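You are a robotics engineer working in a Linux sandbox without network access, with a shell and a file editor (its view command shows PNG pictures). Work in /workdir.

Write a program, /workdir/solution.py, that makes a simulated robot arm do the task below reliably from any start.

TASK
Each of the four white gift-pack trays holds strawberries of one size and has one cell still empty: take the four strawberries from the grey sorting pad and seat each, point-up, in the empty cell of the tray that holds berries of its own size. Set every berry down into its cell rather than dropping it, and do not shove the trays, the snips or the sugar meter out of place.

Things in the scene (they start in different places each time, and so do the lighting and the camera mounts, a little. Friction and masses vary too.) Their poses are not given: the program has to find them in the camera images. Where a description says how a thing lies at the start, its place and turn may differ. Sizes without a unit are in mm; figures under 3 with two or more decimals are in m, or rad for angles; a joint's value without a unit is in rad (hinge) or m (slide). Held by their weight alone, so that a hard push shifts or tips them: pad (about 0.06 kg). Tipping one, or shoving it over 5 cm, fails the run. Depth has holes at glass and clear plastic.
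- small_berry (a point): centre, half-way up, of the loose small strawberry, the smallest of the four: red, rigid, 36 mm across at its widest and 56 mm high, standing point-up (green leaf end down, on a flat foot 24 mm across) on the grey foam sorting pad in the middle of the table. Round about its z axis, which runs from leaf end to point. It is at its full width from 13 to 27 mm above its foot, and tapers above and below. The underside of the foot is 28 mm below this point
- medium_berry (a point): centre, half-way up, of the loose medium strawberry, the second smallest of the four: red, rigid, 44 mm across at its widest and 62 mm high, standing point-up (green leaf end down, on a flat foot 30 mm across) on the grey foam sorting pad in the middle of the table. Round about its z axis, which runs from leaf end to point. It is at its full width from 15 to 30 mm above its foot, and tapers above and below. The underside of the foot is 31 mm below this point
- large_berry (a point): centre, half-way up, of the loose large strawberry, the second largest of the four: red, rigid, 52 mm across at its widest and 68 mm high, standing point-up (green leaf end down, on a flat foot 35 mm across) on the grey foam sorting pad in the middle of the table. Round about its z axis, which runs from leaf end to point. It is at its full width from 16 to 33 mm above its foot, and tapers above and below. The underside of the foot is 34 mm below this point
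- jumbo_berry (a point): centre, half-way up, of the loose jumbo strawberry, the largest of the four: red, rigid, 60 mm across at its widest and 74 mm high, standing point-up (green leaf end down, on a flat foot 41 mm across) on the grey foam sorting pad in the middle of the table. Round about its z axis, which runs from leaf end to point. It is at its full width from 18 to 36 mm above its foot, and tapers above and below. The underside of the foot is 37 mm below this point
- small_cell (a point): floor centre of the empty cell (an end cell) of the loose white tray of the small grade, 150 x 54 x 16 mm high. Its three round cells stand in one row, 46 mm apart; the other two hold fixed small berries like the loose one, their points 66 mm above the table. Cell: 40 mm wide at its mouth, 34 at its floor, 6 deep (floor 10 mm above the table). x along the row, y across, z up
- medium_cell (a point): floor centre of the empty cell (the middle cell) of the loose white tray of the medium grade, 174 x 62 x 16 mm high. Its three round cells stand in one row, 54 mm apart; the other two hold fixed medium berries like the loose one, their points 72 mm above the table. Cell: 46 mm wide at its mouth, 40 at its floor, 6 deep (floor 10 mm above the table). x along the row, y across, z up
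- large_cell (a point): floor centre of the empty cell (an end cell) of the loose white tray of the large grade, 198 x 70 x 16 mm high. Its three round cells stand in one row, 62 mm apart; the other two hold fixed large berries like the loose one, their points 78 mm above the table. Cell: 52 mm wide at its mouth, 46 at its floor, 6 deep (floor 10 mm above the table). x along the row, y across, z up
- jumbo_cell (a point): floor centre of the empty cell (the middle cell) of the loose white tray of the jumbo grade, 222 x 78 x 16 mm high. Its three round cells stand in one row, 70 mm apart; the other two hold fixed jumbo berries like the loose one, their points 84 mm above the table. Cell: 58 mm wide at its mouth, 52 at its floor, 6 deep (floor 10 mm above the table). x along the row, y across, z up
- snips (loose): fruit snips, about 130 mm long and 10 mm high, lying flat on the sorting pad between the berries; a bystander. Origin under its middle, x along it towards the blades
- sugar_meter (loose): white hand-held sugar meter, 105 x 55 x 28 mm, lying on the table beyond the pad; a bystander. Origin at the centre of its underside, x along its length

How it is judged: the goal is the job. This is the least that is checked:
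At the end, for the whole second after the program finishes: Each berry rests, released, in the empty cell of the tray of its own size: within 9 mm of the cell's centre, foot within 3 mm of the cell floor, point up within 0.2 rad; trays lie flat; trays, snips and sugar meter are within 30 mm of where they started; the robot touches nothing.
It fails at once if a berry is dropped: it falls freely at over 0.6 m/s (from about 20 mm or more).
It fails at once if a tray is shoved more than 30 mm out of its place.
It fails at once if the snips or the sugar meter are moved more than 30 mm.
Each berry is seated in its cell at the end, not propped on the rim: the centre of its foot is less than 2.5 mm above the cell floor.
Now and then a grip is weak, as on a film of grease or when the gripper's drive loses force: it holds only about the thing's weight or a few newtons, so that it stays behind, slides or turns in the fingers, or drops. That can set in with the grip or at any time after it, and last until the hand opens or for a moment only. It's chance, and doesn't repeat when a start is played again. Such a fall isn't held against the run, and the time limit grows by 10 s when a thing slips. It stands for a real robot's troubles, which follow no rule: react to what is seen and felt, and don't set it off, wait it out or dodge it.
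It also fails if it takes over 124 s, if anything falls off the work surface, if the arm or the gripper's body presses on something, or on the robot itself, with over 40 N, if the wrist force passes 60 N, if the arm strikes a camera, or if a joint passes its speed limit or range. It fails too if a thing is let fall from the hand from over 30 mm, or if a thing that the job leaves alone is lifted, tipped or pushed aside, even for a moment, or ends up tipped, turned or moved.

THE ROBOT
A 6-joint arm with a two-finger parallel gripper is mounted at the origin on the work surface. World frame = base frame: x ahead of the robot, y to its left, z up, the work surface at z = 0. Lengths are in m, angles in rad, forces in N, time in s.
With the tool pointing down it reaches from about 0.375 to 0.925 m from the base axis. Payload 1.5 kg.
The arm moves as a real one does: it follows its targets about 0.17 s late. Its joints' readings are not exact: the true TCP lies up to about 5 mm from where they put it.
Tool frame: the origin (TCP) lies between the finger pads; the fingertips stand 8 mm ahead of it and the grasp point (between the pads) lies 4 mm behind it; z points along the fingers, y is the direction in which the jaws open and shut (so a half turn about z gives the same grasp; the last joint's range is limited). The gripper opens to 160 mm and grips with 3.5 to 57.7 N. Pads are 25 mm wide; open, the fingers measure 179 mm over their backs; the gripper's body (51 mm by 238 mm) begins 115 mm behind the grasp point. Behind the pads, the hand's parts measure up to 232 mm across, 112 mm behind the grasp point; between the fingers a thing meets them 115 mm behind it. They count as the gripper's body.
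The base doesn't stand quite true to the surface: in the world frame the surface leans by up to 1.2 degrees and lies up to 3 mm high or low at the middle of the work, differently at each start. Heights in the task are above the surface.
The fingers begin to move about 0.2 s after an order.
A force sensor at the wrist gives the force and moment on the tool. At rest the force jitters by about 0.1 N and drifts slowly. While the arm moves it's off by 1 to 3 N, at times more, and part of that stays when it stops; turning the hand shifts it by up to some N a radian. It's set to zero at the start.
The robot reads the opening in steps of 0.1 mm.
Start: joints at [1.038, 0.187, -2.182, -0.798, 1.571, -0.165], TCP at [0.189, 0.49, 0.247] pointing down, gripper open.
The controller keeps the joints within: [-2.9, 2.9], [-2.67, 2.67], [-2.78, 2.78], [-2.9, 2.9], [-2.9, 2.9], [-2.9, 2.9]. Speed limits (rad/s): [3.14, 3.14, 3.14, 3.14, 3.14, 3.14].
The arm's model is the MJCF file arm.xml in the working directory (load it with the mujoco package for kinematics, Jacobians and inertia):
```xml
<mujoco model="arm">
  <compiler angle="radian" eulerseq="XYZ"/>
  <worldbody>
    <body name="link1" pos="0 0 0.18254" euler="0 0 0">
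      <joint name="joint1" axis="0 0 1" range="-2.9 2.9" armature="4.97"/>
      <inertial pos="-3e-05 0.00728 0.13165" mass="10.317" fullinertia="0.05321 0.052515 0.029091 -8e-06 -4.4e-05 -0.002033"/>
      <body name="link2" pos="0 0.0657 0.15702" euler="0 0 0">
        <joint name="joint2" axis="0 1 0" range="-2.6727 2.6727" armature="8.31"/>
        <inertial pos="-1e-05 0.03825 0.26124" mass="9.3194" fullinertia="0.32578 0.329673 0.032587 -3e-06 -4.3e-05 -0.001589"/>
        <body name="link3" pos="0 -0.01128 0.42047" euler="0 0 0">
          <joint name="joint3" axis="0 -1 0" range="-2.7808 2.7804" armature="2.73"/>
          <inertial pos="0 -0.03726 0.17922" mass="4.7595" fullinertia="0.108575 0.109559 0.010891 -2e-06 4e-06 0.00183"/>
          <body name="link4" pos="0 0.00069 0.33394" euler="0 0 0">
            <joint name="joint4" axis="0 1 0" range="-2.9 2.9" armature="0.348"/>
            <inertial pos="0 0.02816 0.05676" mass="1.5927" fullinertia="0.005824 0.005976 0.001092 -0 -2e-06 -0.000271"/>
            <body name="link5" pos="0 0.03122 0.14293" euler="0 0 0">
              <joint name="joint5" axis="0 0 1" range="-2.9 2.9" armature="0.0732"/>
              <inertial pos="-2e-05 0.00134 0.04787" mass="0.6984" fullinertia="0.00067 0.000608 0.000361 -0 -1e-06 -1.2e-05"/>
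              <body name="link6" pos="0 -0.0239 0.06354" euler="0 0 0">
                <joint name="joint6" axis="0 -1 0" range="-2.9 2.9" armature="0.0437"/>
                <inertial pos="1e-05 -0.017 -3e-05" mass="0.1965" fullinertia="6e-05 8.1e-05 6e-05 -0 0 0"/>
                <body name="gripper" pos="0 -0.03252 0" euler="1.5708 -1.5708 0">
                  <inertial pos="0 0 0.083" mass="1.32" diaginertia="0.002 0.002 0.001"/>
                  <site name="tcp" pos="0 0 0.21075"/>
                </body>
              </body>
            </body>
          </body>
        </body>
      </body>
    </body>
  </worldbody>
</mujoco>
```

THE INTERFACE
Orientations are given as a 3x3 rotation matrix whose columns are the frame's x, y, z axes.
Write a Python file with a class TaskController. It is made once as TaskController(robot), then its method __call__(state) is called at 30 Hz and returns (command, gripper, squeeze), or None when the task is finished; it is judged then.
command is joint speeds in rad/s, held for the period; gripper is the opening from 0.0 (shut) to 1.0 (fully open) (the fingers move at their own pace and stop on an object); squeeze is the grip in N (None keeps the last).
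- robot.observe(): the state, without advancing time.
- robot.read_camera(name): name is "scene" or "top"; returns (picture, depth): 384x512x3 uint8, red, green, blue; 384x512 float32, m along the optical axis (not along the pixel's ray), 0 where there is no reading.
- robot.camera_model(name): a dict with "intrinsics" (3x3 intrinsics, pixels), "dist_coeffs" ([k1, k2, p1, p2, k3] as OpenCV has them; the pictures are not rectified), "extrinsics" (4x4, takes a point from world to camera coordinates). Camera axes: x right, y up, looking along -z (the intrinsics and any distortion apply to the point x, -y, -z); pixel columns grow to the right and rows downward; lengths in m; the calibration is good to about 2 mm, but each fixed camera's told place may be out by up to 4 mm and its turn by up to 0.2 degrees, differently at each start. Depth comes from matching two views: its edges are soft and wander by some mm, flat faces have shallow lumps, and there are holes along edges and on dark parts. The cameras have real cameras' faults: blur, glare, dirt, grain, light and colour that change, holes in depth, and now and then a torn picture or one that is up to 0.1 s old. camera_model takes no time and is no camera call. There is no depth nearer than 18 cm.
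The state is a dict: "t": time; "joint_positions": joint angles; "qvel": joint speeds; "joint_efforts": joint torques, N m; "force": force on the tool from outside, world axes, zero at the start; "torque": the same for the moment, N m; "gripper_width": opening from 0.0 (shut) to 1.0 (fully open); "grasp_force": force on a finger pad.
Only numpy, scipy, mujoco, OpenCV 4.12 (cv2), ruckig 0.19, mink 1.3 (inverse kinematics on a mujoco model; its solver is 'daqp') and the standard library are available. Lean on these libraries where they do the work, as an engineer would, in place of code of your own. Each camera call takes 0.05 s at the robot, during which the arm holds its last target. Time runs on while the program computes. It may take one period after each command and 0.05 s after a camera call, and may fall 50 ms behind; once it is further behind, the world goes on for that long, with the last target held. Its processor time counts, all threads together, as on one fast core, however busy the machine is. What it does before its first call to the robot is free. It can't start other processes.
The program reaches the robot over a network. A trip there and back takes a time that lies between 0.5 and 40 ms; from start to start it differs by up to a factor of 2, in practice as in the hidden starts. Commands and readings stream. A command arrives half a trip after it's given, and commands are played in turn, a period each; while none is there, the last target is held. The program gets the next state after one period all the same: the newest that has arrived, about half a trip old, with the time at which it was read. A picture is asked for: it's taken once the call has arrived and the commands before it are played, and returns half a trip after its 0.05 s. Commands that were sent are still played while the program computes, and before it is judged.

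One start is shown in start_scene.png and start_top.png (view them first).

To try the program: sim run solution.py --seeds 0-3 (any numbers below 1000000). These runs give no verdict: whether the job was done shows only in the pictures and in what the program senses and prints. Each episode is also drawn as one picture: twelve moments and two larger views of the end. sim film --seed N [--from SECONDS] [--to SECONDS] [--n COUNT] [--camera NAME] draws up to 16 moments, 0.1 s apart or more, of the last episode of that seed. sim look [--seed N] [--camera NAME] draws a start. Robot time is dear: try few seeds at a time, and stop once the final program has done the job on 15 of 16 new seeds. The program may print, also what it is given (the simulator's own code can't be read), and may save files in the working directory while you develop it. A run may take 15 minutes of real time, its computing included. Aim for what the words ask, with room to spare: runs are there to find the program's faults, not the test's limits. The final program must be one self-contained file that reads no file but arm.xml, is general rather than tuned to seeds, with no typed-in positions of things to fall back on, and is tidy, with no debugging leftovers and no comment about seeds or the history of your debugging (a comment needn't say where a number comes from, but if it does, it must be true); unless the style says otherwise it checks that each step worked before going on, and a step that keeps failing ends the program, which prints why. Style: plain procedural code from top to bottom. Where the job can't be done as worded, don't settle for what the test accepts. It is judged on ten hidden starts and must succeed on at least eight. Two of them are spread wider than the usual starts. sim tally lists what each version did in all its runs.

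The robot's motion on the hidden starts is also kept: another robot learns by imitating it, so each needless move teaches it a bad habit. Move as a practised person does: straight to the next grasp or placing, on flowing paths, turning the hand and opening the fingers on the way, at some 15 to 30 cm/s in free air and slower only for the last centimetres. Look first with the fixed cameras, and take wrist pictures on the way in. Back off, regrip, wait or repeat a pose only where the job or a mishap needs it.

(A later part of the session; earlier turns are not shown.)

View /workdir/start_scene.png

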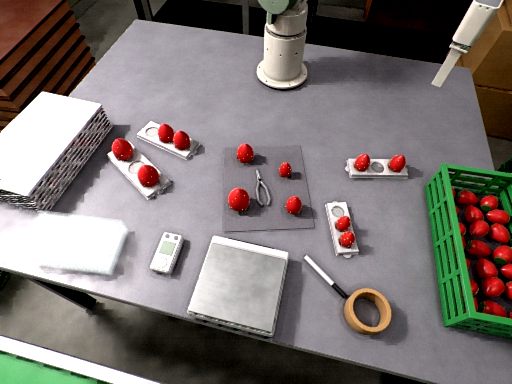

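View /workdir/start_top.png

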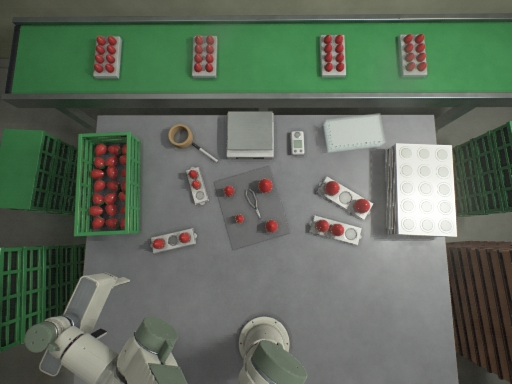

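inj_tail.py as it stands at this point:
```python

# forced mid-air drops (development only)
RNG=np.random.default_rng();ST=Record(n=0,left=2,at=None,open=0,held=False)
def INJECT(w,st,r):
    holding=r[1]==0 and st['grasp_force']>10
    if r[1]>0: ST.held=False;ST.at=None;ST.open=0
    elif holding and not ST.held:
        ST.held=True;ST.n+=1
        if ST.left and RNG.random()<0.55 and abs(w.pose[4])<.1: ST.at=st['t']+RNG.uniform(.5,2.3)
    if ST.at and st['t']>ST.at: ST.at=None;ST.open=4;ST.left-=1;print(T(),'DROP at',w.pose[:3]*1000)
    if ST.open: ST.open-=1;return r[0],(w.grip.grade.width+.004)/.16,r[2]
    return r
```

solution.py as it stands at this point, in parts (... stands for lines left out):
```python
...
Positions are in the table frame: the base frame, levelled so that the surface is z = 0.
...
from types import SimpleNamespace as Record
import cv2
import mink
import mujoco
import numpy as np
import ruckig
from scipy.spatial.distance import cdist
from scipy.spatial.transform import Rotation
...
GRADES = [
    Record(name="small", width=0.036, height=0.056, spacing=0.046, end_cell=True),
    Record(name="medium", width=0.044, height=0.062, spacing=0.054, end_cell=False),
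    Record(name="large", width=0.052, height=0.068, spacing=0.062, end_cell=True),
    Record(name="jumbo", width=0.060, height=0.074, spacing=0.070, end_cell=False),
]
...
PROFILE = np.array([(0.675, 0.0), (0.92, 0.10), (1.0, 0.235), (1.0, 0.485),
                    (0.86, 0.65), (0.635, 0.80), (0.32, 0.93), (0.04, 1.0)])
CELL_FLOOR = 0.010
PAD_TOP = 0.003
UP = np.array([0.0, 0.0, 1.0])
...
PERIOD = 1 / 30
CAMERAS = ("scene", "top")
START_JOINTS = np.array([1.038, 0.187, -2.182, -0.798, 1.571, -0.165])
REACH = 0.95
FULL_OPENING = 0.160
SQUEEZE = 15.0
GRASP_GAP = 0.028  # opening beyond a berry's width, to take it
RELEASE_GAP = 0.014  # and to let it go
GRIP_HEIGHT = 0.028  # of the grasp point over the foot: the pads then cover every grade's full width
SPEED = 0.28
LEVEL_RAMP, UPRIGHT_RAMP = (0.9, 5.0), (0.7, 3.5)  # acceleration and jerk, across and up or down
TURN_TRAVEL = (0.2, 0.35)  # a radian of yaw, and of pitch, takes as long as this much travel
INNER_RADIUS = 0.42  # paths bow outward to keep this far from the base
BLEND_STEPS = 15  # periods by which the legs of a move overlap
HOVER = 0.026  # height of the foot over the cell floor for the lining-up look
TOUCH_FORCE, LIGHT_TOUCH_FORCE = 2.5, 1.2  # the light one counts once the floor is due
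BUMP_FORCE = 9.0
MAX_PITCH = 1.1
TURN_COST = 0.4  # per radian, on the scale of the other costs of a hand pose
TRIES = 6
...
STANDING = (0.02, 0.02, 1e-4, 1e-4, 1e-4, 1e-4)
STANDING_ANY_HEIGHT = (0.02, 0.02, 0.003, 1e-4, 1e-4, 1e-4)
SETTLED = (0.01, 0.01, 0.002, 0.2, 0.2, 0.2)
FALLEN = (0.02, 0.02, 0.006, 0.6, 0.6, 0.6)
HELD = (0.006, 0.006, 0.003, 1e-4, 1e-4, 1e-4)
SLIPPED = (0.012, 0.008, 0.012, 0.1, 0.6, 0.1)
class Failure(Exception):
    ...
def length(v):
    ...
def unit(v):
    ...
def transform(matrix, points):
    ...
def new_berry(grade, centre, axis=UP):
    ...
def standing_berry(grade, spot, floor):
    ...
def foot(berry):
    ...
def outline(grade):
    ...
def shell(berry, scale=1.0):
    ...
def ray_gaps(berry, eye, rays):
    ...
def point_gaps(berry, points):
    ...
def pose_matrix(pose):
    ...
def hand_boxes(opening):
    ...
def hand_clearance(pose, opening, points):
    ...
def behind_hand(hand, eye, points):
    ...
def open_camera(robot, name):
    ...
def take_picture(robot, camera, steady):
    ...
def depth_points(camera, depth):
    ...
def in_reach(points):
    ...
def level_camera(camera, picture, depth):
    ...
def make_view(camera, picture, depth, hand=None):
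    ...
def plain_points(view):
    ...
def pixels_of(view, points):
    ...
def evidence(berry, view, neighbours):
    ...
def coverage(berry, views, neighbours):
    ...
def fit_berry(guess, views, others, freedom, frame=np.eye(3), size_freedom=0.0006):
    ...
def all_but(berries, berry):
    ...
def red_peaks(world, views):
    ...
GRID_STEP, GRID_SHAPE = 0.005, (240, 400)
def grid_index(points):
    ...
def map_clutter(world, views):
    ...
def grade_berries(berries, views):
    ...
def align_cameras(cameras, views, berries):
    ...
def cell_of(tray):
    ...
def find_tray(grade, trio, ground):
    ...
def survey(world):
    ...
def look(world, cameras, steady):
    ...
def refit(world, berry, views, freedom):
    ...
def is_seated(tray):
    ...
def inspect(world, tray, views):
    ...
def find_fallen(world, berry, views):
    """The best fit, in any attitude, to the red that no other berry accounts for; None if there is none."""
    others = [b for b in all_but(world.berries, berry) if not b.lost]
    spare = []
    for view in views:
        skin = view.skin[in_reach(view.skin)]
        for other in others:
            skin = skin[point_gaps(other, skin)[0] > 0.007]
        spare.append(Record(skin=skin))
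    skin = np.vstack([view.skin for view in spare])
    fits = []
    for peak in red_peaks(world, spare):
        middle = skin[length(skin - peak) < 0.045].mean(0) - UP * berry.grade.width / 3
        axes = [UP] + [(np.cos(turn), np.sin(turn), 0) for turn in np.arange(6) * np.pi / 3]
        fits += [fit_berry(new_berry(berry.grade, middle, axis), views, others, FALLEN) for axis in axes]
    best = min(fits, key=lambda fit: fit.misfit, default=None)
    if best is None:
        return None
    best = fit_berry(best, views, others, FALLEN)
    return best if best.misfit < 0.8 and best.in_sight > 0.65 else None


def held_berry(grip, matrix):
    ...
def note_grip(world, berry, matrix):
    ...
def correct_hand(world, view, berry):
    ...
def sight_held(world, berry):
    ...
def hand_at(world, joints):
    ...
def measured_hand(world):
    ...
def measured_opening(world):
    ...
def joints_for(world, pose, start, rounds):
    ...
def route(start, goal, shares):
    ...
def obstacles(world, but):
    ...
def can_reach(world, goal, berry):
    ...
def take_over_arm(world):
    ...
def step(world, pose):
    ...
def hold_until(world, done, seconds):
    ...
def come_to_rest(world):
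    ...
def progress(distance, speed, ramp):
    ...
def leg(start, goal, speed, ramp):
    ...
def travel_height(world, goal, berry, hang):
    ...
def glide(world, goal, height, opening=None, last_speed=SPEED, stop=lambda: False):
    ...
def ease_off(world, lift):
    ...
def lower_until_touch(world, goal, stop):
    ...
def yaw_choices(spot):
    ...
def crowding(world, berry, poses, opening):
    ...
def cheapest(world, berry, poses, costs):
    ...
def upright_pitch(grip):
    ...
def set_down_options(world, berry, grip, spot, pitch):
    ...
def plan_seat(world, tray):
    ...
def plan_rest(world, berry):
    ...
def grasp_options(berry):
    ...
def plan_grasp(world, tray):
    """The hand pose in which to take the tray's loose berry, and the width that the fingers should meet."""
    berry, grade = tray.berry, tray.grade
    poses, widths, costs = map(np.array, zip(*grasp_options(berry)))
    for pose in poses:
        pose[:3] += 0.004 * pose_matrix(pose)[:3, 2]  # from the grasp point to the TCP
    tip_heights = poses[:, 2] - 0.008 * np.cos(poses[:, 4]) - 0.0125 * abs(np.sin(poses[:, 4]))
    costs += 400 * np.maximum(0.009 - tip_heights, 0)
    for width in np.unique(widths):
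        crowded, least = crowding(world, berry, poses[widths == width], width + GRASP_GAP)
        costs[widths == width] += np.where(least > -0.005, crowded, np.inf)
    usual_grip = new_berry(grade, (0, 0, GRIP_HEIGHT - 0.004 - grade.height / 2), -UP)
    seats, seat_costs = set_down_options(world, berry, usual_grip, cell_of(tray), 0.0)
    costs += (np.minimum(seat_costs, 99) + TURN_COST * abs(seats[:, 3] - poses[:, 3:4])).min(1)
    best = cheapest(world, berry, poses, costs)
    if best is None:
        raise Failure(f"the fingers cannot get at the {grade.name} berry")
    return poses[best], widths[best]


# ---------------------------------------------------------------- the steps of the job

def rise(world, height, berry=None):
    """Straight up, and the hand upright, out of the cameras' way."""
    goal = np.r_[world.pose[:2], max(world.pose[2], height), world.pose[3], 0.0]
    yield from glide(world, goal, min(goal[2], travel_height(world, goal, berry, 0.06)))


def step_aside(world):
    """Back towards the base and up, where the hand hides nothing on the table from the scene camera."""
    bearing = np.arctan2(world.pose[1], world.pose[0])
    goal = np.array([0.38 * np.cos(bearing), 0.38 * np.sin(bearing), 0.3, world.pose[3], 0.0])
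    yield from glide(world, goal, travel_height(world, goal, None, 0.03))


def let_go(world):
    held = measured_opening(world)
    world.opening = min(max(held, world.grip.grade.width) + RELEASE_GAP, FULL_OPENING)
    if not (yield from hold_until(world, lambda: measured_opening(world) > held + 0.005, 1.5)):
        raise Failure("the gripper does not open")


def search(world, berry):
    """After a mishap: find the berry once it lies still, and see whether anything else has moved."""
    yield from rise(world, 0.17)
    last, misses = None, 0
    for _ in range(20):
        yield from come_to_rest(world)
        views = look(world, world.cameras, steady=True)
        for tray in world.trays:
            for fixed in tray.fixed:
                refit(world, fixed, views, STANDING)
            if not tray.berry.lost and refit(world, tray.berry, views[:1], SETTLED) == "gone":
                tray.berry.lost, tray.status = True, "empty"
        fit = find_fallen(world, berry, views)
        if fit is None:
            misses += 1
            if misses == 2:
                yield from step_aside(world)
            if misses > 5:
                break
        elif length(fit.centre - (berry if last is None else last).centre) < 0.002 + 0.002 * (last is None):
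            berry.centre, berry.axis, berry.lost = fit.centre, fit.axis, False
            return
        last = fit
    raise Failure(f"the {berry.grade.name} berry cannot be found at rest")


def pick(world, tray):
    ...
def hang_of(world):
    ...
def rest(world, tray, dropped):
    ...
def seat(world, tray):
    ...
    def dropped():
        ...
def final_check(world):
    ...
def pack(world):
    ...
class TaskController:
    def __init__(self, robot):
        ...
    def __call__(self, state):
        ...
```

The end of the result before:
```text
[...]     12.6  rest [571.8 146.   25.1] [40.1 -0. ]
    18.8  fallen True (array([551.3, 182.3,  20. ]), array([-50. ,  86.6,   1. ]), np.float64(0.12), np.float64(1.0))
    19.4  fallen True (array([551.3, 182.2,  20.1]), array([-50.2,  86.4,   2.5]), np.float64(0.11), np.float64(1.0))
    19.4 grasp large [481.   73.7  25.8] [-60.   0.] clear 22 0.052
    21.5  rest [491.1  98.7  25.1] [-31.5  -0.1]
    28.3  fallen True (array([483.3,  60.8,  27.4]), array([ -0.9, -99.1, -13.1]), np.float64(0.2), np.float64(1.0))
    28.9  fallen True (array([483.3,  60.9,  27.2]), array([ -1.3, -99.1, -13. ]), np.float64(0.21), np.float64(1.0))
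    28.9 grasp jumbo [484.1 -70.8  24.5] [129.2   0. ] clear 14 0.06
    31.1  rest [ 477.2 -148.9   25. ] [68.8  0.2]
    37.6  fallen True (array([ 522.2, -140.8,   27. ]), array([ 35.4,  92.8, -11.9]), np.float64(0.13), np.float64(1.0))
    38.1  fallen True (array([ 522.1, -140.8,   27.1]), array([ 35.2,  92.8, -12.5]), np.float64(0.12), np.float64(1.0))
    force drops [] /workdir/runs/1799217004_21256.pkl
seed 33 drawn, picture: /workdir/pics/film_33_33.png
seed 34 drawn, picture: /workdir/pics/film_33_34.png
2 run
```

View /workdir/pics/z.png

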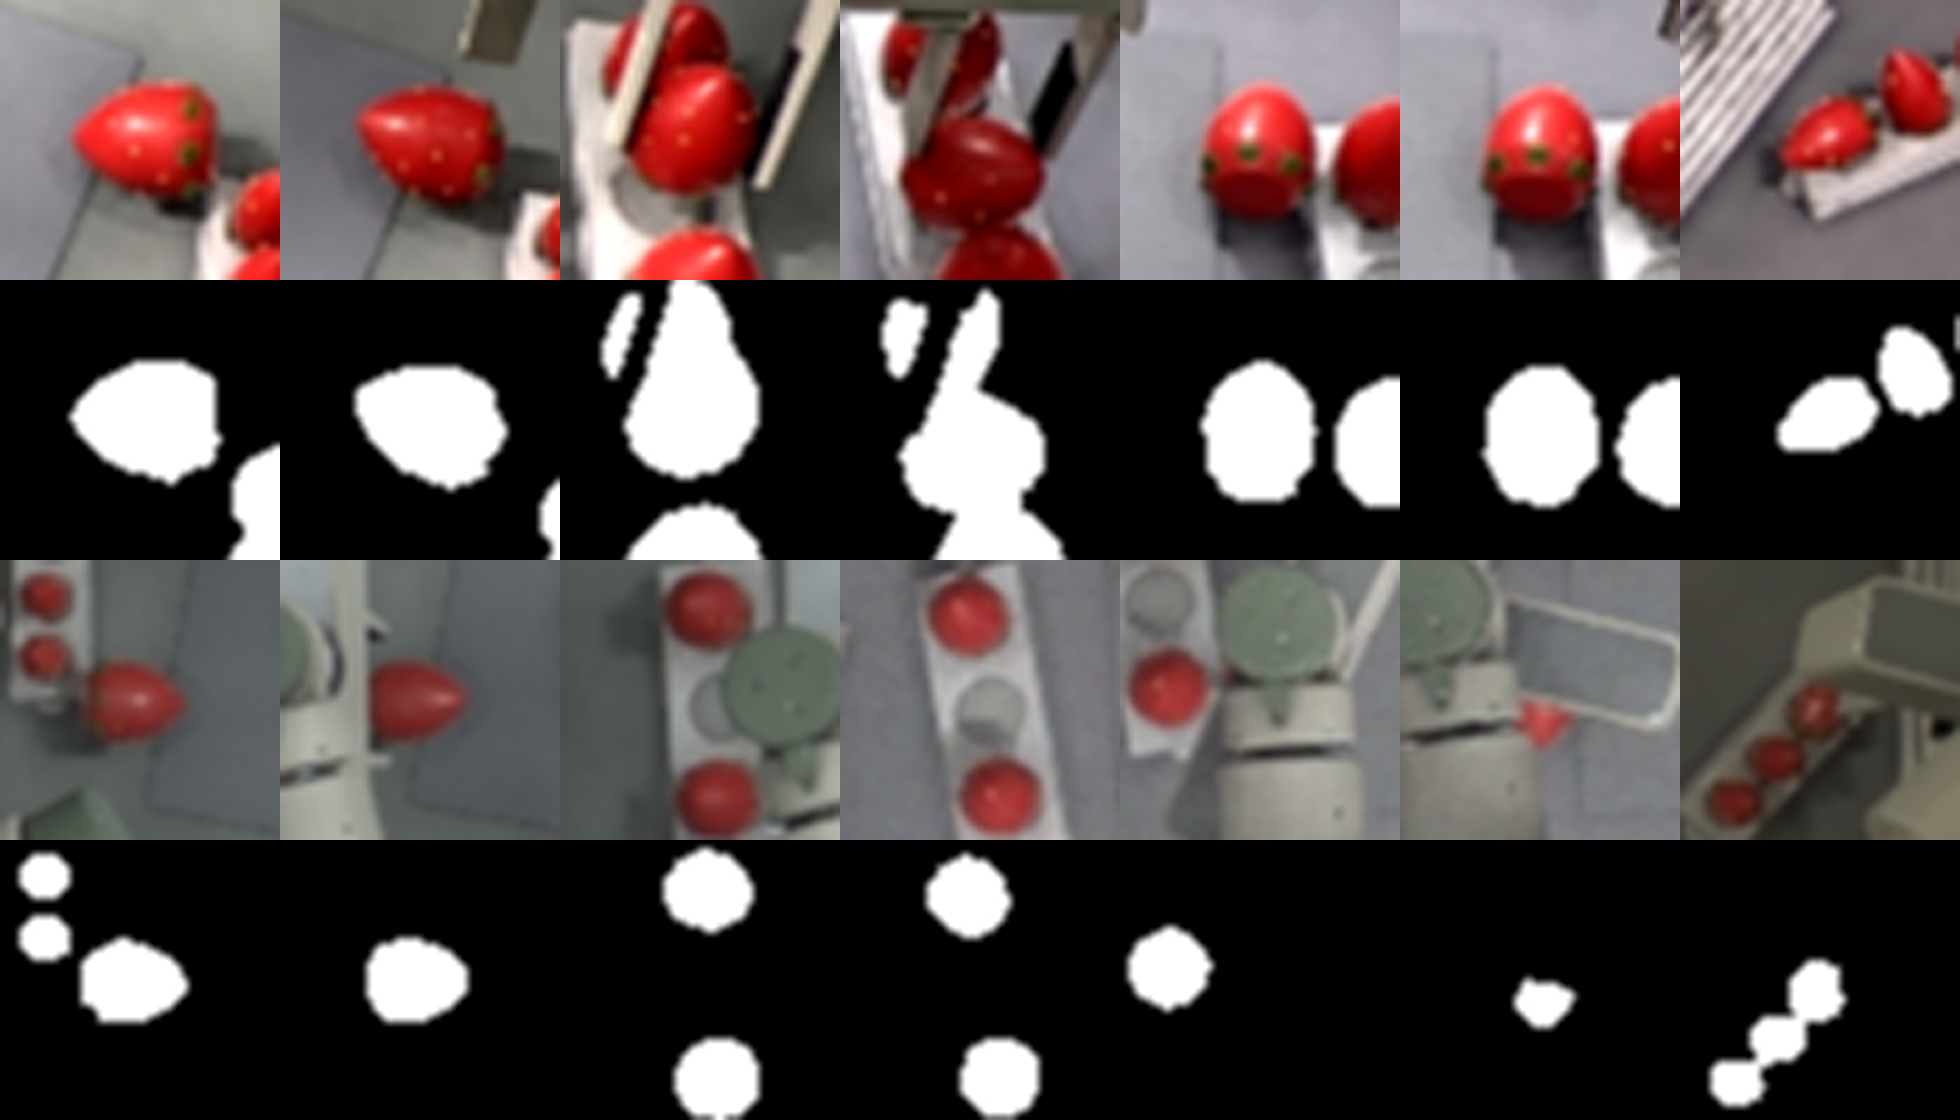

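```bash
cd /workdir; cat > l9.py <<'E'
import pickle,sys,numpy as np,cv2
import solution as S
np.set_printoptions(precision=2,suppress=True,linewidth=200)
rows=[]
for fn in ('runs/1799217003_21255.pkl','runs/1799217004_21256.pkl'):
  L,P,w=pickle.load(open(fn,'rb'));w=S.Record(**w)
  V=[S.make_view(c,*P[-2+i][2]) for i,c in enumerate(w.cameras)]
  for t in w.trays:
    b=t.berry;r=[];o=S.all_but(w.berries,b)
    for vs in (V[:1],V):
      t.berry.lost=True;f=S.find_fallen(w,b,vs);t.berry.lost=False
      g=f or b;fl=S.fit_berry(S.new_berry(b.grade,g.centre,-g.axis),vs,o,S.FALLEN)
      print(t.grade.name,f and (f.centre*1000,f.axis,round(f.misfit,2)),'flip',round(fl.misfit,2),fl.axis)
    for v,p in zip(V,P[-2:]):
      y,x=S.pixels_of(v,b.centre[None]);c=(int(x[0]),int(y[0]))
      for a in (p[2][0],np.dstack([v.mask*255]*3)): r.append(cv2.resize(cv2.getRectSubPix(a,(41,41),c)[:,:,::-1],(246,246),interpolation=cv2.INTER_CUBIC))
      for yy,xx in zip(*S.pixels_of(v,S.shell(g))): cv2.circle(r[-1],(int((xx-c[0]+20.5)*6),int((yy-c[1]+20.5)*6)),1,(0,0,255),-1)
    rows.append(np.vstack(r))
cv2.imwrite('pics/z.png',np.hstack(rows))
E
python l9.py
```

View /workdir/pics/z.png

```text
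small (array([633.04,  57.84,  17.58]), array([-0.39,  0.89, -0.24]), np.float64(0.15)) flip 0.9 [ 0.49 -0.76  0.43]
small (array([635.2 ,  57.64,  20.93]), array([-0.25,  0.96,  0.08]), np.float64(0.22)) flip 0.69 [ 0.15 -0.95 -0.26]
medium (array([653.88, -65.89,  23.11]), array([ 0.37,  0.93, -0.05]), np.float64(0.11)) flip 0.82 [-0.47 -0.87 -0.1 ]
medium (array([654.64, -65.42,  24.26]), array([0.4 , 0.92, 0.04]), np.float64(0.19)) flip 0.79 [-0.47 -0.85  0.24]
large (array([437.77,  96.83,  28.07]), array([ 0.57, -0.82,  0.03]), np.float64(0.15)) flip 0.62 [-0.69  0.72 -0.06]
large (array([437.89,  96.97,  28.32]), array([ 0.56, -0.83,  0.04]), np.float64(0.18)) flip 0.7 [-0.63  0.74 -0.25]
jumbo (array([ 431.8 , -244.59,   27.03]), array([-0.52, -0.85,  0.02]), np.float64(0.15)) flip 0.29 [0.61 0.79 0.06]
jumbo (array([ 432.04, -245.  ,   27.29]), array([-0.53, -0.85,  0.01]), np.float64(0.17)) flip 0.55 [0.53 0.83 0.16]
small (array([726.48,  29.72,  17.14]), array([0.17, 0.98, 0.05]), np.float64(0.79)) flip 1.63 [-0.31 -0.94 -0.12]
small (array([728.26,  30.36,  19.68]), array([0.18, 0.98, 0.09]), np.float64(0.59)) flip 0.89 [-0.26 -0.92  0.29]
medium (array([550.98, 182.23,  19.51]), array([-0.5 ,  0.87,  0.  ]), np.float64(0.11)) flip 0.45 [ 0.61 -0.76  0.22]
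medium (array([550.07, 182.91,  18.63]), array([-0.52,  0.85, -0.03]), np.float64(0.16)) flip 0.6 [ 0.49 -0.83  0.27]
large (array([482.38,  60.9 ,  26.15]), array([-0.06, -0.99, -0.16]), np.float64(0.14)) flip 0.61 [0.31 0.85 0.42]
large (array([483.1 ,  60.96,  26.66]), array([-0.01, -0.99, -0.14]), np.float64(0.22)) flip 0.64 [0.09 0.87 0.48]
jumbo (array([ 522.49, -140.87,   27.33]), array([ 0.36,  0.92, -0.13]), np.float64(0.14)) flip 0.62 [-0.43 -0.9   0.01]
jumbo (array([ 521.81, -141.19,   26.59]), array([ 0.38,  0.92, -0.05]), np.float64(0.21)) flip 0.75 [-0.21 -0.97 -0.12]
```

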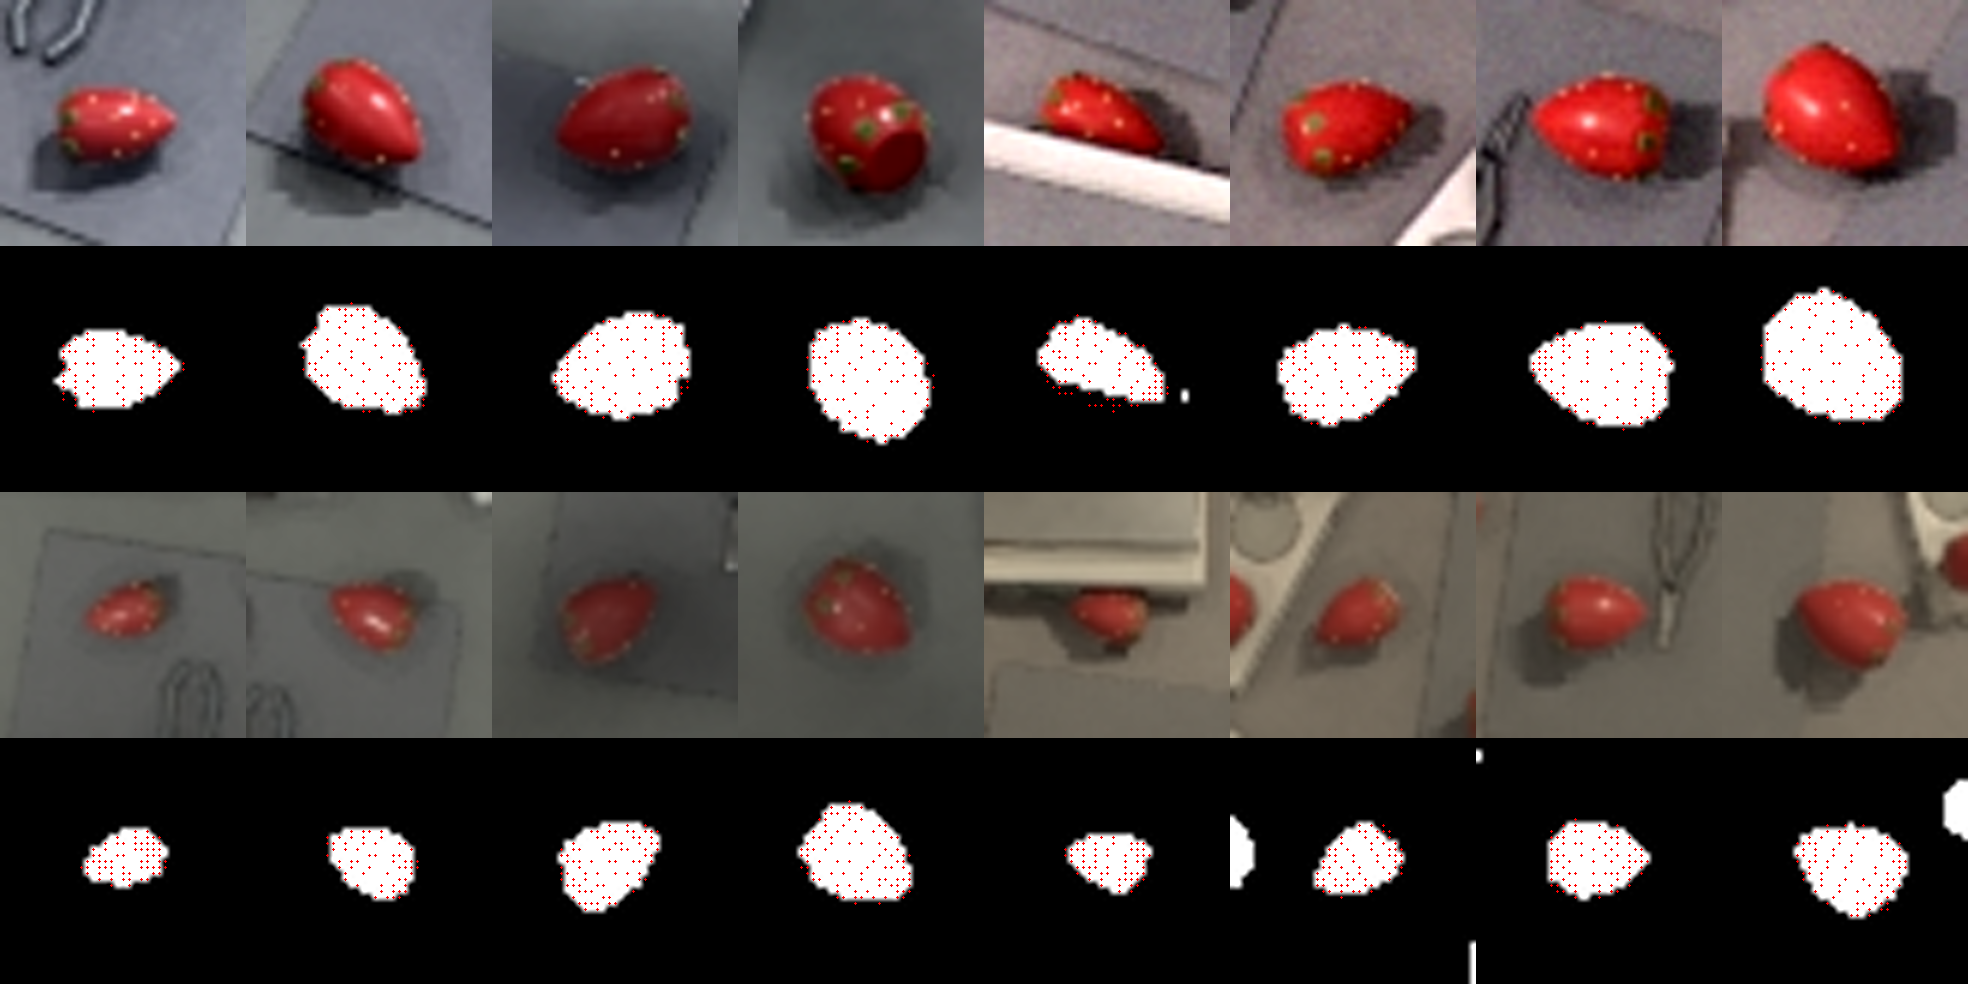

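```bash
cd /workdir; python - <<'E'
s=open('solution.py').read()
def rep(a,b):
    global s
    assert s.count(a)==1,a
    s=s.replace(a,b)
def between(a,b,new):
    global s
    i=s.index(a);j=s.index(b,i);s=s[:i]+new+s[j:]
between("def step_aside","def let_go",'''def step_aside(world):
    """Round to the nearer side of the base, where the arm hides nothing from either camera."""
    bearing = np.arctan2(world.pose[1], world.pose[0])
    side = np.copysign(1.1, bearing)
    goal = np.array([0.45 * np.cos(side), 0.45 * np.sin(side), 0.25, world.pose[3] + side - bearing, 0.0])
    yield from glide(world, goal, travel_height(world, goal, None, 0.03))


''')
rep("    return best if best.misfit < 0.8 and best.in_sight > 0.65 else None","    return best if best.in_sight > 0.65 else None")
rep("    if best is None:\n        return None\n    best = fit_berry","    if best is None:\n        return None\n    best = fit_berry")
between("    last, misses = None, 0","def pick",'''    last, aside = berry, False
    for _ in range(16):
        yield from come_to_rest(world)
        views = look(world, world.cameras, steady=True)
        for tray in world.trays:
            for fixed in tray.fixed:
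                refit(world, fixed, views, STANDING)
            if tray.status == "seated":
                tray.status = "unchecked"
            freedom = STANDING if tray.berry.axis[2] == 1 else SETTLED
            if not tray.berry.lost and refit(world, tray.berry, views, freedom) == "gone":
                tray.berry.lost, tray.status = True, "empty"
        fit = find_fallen(world, berry, views)
        if fit is not None and fit.misfit < (1.3 if aside else 0.6):
            if length(fit.centre - last.centre) < 0.003:
                berry.centre, berry.axis, berry.lost = fit.centre, fit.axis, False
                return
            last = fit
        elif not aside:
            yield from step_aside(world)
            aside = True
    raise Failure(f"the {berry.grade.name} berry cannot be found at rest")


''')
rep("def rise(world, height, berry=None):","def rise(world, height):")
rep("min(goal[2], travel_height(world, goal, berry, 0.06))","min(goal[2], travel_height(world, goal, None, 0.06))")
open('solution.py','w').write(s)
s=open('inj_tail.py').read()
s=s.replace("uniform(.5,2.3)","uniform(.6,1.9)").replace("ST.open=4","ST.open=6").replace("+.004)","+.008)")
open('inj_tail.py','w').write(s)
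E
cat solution.py dbg_tail.py inj_tail.py > inj.py; sim run inj.py --seeds 35-38 | grep -v -e ' touch True -\?[01]\.' -e 'inspect.*seated' | sed 's/np.float64//g;s/array//g'
```

```text
seed 35: ran (42.49 s, 1.13 s of it while the program computed)
  peaks (forces smoothed over 0.04 s; joint_speed as a share of its limit): {'wrist_N': 8.87, 'joint_speed': 0.42}
  printed:
    0.0 grasp jumbo [615.5 114.7  27. ] [113.7   0. ] clear 16 0.06
    4.4  seat [477.7 307.3  35. ] [144.6   0. ] clear 9 w 59.2
          shift [-1.5 -3.1 -3. ]6.8  sight jumbo n 1 d [-2.9 -3.6  1.4] mis 0.25 vis 0.88 grip [  1.8  -1.1 -16.4] tilt -0.00 w 59.1
    8.2 grasp large [463.1  71.9  27. ] [120.6   0. ] clear 22 0.052
    10.9  seat [ 482.3 -265.6   35.1] [-3.   0.1] clear 8 w 50.9
          shift [-0.5  1.1 -0.7]14.0  sight large n 1 d [-3.9  1.7 -0.4] mis 0.09 vis 0.66 grip [-2.9 -0.4 -9.2] tilt -0.00 w 50.9
    15.4 grasp medium [493.6 -50.5  27. ] [-31.6   0. ] clear 19 0.044
    18.0  seat [417.5 453.   35. ] [-21.3  -0.1] clear 12 w 43.3
    19.2 DROP at [476.3  64.2 153. ]
    20.2 s: the medium berry did not reach its cell; looking for it
    21.4  fallen True (([460.2, 187.4,  19.7]), ([-22.5,  97.2,  -6.8]), (0.19), (1.0))
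    21.9  fallen True (([460. , 187.5,  20.2]), ([-23.9,  96.8,  -7.1]), (0.18), (1.0))
    21.9 grasp medium [460.7 183.6  25.6] [-81. -47.] clear 11 0.044
    25.2  inspect jumbo unchecked foot [ 0.9 -1.5 -0.1] tilt 0.07 mis 0.04 vis 0.01 tray [ 0. -0.]
    25.5  seat [422.1 450.2  36.8] [-30.  47.] clear 9 w 42.9
    29.6  sight medium n 1 d [0. 0. 0.] mis 0.00 vis 0.00 grip [-7.1  0.   1.4] tilt -0.82 w 42.8
    30.9 grasp small [683.8  75.4  26.2] [-28.1   0. ] clear 14 0.036
    34.7  seat [ 536.1 -395.5   35.3] [-2.1 -0.1] clear 10 w 34.8
          shift [-0.2  1.1 -0.6]38.0  sight small n 1 d [-0.7  1.4  0.6] mis 0.11 vis 0.27 grip [-1.5 -0.4 -3.9] tilt 0.00 w 34.8
    all four berries are seated
    force drops [19.4] /workdir/runs/1799217210_29830.pkl
seed 36: ran (56.53 s, 1.77 s of it while the program computed)
  peaks (forces smoothed over 0.04 s; joint_speed as a share of its limit): {'wrist_N': 9.94, 'joint_speed': 0.57}
  printed:
    0.0 grasp jumbo [495.4 134.6  27. ] [66.8  0. ] clear 17 0.06
    4.0  seat [381.1 332.5  35.2] [ 6.7 -0.1] clear 9 w 59.4
    5.4 DROP at [398.  303.2 127.9]
    6.4 s: the jumbo berry did not reach its cell; looking for it
    8.2  fallen True (([342.1, 519.8,  26.8]), ([ 87.8,  39.1, -27.4]), (0.11), (1.0))
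    8.7  fallen True (([341.9, 520.5,  26.8]), ([ 88.6,  37.8, -26.7]), (0.1), (1.0))
    8.7 grasp jumbo [334.8 517.2  24.8] [39.5 15.9] clear 15 0.06
    no seat
    11.5  rest [366.5 462.2  35.2] [-17.2 -63. ]
    16.9  touch True -3.7
    17.2 s: the jumbo berry did not reach its cell; looking for it
    20.3  fallen True (([338.4, 475.6,  36.7]), ([-3.6,  1.5, 99.9]), (0.09), (1.0))
    20.8  fallen True (([338.5, 475.6,  36.9]), ([-3.2,  1. , 99.9]), (0.09), (1.0))
    20.8 grasp jumbo [338.5 475.6  23.9] [-22.8   0. ] clear 30 0.06
    22.8  seat [380.7 331.8  35.1] [-27.6  -0.1] clear 9 w 59.5
          shift [-2.7 -1.4 -1.2]24.9  sight jumbo n 1 d [-3.1 -2.1 -0.2] mis 0.15 vis 0.93 grip [ -0.5   0.8 -13. ] tilt 0.00 w 59.5
    26.3 grasp large [586.  147.8  26.4] [-89.   0.] clear 26 0.052
    29.2  seat [ 613.7 -310.8   35. ] [-95.6  -0. ] clear 10 w 51.5
    30.7 DROP at [599.9 -81.5 122.9]
    31.7 s: the large berry did not reach its cell; looking for it
    33.0  fallen True (([ 602.5, -116.6,   32.9]), ([ 5.8,  3.3, 99.8]), (0.06), (1.0))
    33.5  fallen True (([ 602.4, -116.7,   32.8]), ([ 5.2,  3.4, 99.8]), (0.06), (1.0))
    33.5 grasp large [ 602.4 -116.7   22.8] [-96.9   0. ] clear 119 0.052
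    35.7  seat [ 614.6 -310.3   35.2] [-104.1   -0. ] clear 11 w 51.3
          shift [-2.4  1.6 -3. ]37.9  sight large n 1 d [-3.2  1.9  0.1] mis 0.10 vis 0.78 grip [  0.    0.9 -11.9] tilt 0.00 w 51.3
    39.3 grasp medium [483.1  17.7  27.1] [-101.    0.] clear 41 0.044
    42.4  seat [641.5 296.9  35.3] [ 7.6 -0. ] clear 10 w 43.1
          shift [ 1.3 -2.1  1.2]45.3  sight medium n 1 d [-0.1 -3.1 -0.4] mis 0.06 vis 0.70 grip [-1.7  0.8 -4. ] tilt 0.00 w 43.1
    46.6 grasp small [680.7  35.8  28.1] [3. 0.] clear 19 0.036
    49.3  seat [ 469.  -252.3   35.1] [74.8 -0.1] clear 9 w 34.8
          shift [-1.4  1.9  0.6]52.1  sight small n 1 d [-1.7  2.9 -0. ] mis 0.10 vis 0.52 grip [ 0.2 -0.6 -2.3] tilt 0.00 w 34.8
    all four berries are seated
    force drops [5.7, 30.9] /workdir/runs/1799217249_29829.pkl
seed 37: ran (71.23 s, 4.26 s of it while the program computed)
  peaks (forces smoothed over 0.04 s; joint_speed as a share of its limit): {'wrist_N': 10.44, 'joint_speed': 0.45}
  printed:
    0.0 grasp jumbo [453.2 -44.5  27. ] [54.5  0. ] clear 17 0.06
    4.4  seat [590.4 280.6  34.9] [120.  -0.] clear 9 w 58.9
    6.1 DROP at [559.6 207.6 128.9]
    7.2 s: the jumbo berry did not reach its cell; looking for it
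    8.8  fallen False (([338. , 290.6,  20.8]), ([ 90.1, -17.5,  39.7]), (0.5), (0.65))
    11.6  fallen True (([317.2, 294.5,  28.3]), ([-44. ,  89.8,   2.1]), (0.37), (1.0))
    12.3  fallen True (([317.5, 294.3,  28.8]), ([-43.1,  90.1,   4.5]), (0.39), (1.0))
    12.3 grasp jumbo [321.9 285.6  25.6] [120.2  43.7] clear 54 0.06
    15.8  seat [592.8 284.7  37.3] [ 94.2 -43.8] clear 9 w 59.9
    19.6  sight jumbo n 1 d [ 0.3 -1.9 -0.6] mis 0.28 vis 0.66 grip [ 3.4  0.2 -9.3] tilt 0.76 w 59.9
    20.9 grasp large [443.5  77.6  25.5] [52.9  0. ] clear 16 0.052
    24.1  seat [ 564.1 -227.3   35.1] [ 3.8 -0.1] clear 10 w 51.2
    25.7 DROP at [ 527.8 -135.4  123.1]
    26.8 s: the large berry did not reach its cell; looking for it
    28.5  fallen True (([ 602.6, -139.4,   26.8]), ([ 99.4,   0.9, -11.2]), (0.84), (1.0))
    31.3  fallen True (([ 602.3, -139.5,   27. ]), ([99.5,  6.4, -8.2]), (0.75), (1.0))
    32.0  fallen True (([ 602.2, -139.6,   26.8]), ([99.5,  6.4, -8.2]), (0.76), (1.0))
    32.0 grasp large [ 595.3 -140.    32.5] [ 4.1 47.3] clear 13 0.052
    no seat
    36.0  rest [ 422.5 -316.3   26. ] [-97.4 -47.3]
    41.3  touch True -8.0
    41.6 s: the large berry did not reach its cell; looking for it
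    44.3  fallen True (([ 419.1, -316.7,   31.8]), ([-4.7,  4.3, 99.8]), (0.12), (1.0))
    45.0  fallen True (([ 419.1, -316.7,   31.8]), ([-4.8,  4.3, 99.8]), (0.12), (1.0))
    45.0 grasp large [ 419.1 -316.7   21.8] [-148.8    0. ] clear 65 0.052
    47.4  seat [ 560.9 -233.1   35.2] [-168.7    0. ] clear 10 w 51.2
          shift [-0.3  1.7 -1.3]49.5  sight large n 1 d [-0.9  2.1  0.5] mis 0.11 vis 0.76 grip [  0.7   0.6 -10.6] tilt -0.00 w 51.2
    52.8  fallen True (([558.7, -75.8,  31.5]), ([-13.2,  14.8,  98. ]), (0.23), (1.0))
    53.6  fallen True (([558.6, -75.8,  31.7]), ([-13.4,  15.6,  97.9]), (0.21), (1.0))
    53.6 grasp medium [559.  -76.2  24.8] [-162.4    0. ] clear 13 0.044
    56.4  seat [ 613.2 -356.8   34.9] [-150.5   -4.6] clear 9 w 43.2
          shift [-0.8  1.7 -0.9]59.0  sight medium n 1 d [-0.1  2.9  1.2] mis 0.16 vis 0.79 grip [-0.2  0.6 -8.3] tilt 0.08 w 43.2
    60.4 grasp small [514.5  81.9  24.3] [-59.7   0. ] clear 21 0.036
    63.8  seat [382.5 427.6  35.5] [13.9 -0.1] clear 8 w 34.8
          shift [ 1.1 -3.9  0.3]66.6  sight small n 1 d [-2.1 -6.1  0.4] mis 0.13 vis 0.25 grip [-4.8  1.4 -2.7] tilt 0.00 w 34.8
    67.9  touch True -3.0
    all four berries are seated
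    force drops [5.3, 6.4, 25.9] /workdir/runs/1799217280_29834.pkl
seed 38: ran (47.68 s, 1.76 s of it while the program computed)
  peaks (forces smoothed over 0.04 s; joint_speed as a share of its limit): {'wrist_N': 9.13, 'joint_speed': 0.39}
  printed:
    0.0 grasp jumbo [ 421.8 -147.3   27. ] [66.7  0. ] clear 57 0.06
    4.7  seat [483.  412.   34.9] [14.6  0. ] clear 10 w 59.1
    5.6 DROP at [428.4 -87.4 128.9]
    6.8 s: the jumbo berry did not reach its cell; looking for it
    8.1  fallen True (([434.9, -50.8,  39.5]), ([ 5.7, -2.1, 99.8]), (0.08), (1.0))
    8.7  fallen True (([434.8, -50.6,  39.4]), ([ 5.6, -1. , 99.8]), (0.08), (1.0))
    8.7 grasp jumbo [434.8 -50.6  26.4] [10.6  0. ] clear 11 0.06
    10.8  seat [485.  412.5  34.8] [14.6 -0.2] clear 10 w 59.1
    11.6 DROP at [437.1 -29.9 124.3]
    12.7 s: the jumbo berry did not reach its cell; looking for it
    14.1  fallen True (([441.2,  13.1,  38.5]), ([-10.8,   0.2,  99.4]), (0.4), (1.0))
    14.7  fallen True (([441.4,  13.2,  38.7]), ([-11. ,   0.4,  99.4]), (0.41), (1.0))
    14.7 grasp jumbo [441.4  13.2  25.7] [10.3  0. ] clear 18 0.06
    16.8  seat [485.2 412.6  34.9] [14.6 -0.2] clear 10 w 59.2
          shift [-0.2 -3.6 -1.6]19.8  sight jumbo n 1 d [ 1.2 -4.4 -1.2] mis 0.07 vis 0.63 grip [ -0.1   1.2 -12.5] tilt 0.00 w 58.9
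    23.0  fallen True (([493.4,  15.4,  34.1]), ([  1. ,  -1.1, 100. ]), (0.07), (1.0))
    23.5  fallen True (([493.4,  15.4,  34.1]), ([  1.1,  -1.3, 100. ]), (0.06), (1.0))
    23.5 grasp medium [493.4  15.4  27.1] [-49.8   0. ] clear 18 0.044
    26.6  seat [ 491.8 -360.1   35.2] [-19.1  -0.2] clear 10 w 43.2
          shift [-1.6  3.6  1.5]29.4  sight medium n 1 d [-0.1  4.1 -1. ] mis 0.30 vis 0.20 grip [-0.5 -1.  -3.4] tilt 0.00 w 43.1
    30.8 grasp large [ 561.1 -153.4   25.8] [-49.7   0. ] clear 19 0.052
    33.4  seat [480.1 264.3  35.1] [-48.4  -0.1] clear 10 w 51.2
          shift [-0.6 -3.3 -0.4]36.5  sight large n 1 d [-0.7 -4.5 -0.4] mis 0.11 vis 0.76 grip [ 0.   0.9 -8.9] tilt 0.00 w 51.2
    37.7  touch True -2.0
    37.9 grasp small [573.9   7.1  26.5] [-42.3   0. ] clear 18 0.036
    40.7  seat [ 573.  -265.5   35. ] [ 0.9 -0.1] clear 9 w 34.8
          shift [ 0.7  1.6 -0.2]43.1  sight small n 1 d [-0.2  2.  -0.5] mis 0.15 vis 0.38 grip [-1.5 -0.5 -2.7] tilt 0.00 w 34.6
    44.4  touch True -2.2
    all four berries are seated
    force drops [5.8, 11.8] /workdir/runs/1799217223_29835.pkl
seed 35 drawn, picture: /workdir/pics/film_37_35.png
seed 36 drawn, picture: /workdir/pics/film_37_36.png
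seed 37 drawn, picture: /workdir/pics/film_37_37.png
seed 38 drawn, picture: /workdir/pics/film_37_38.png
4 run
```

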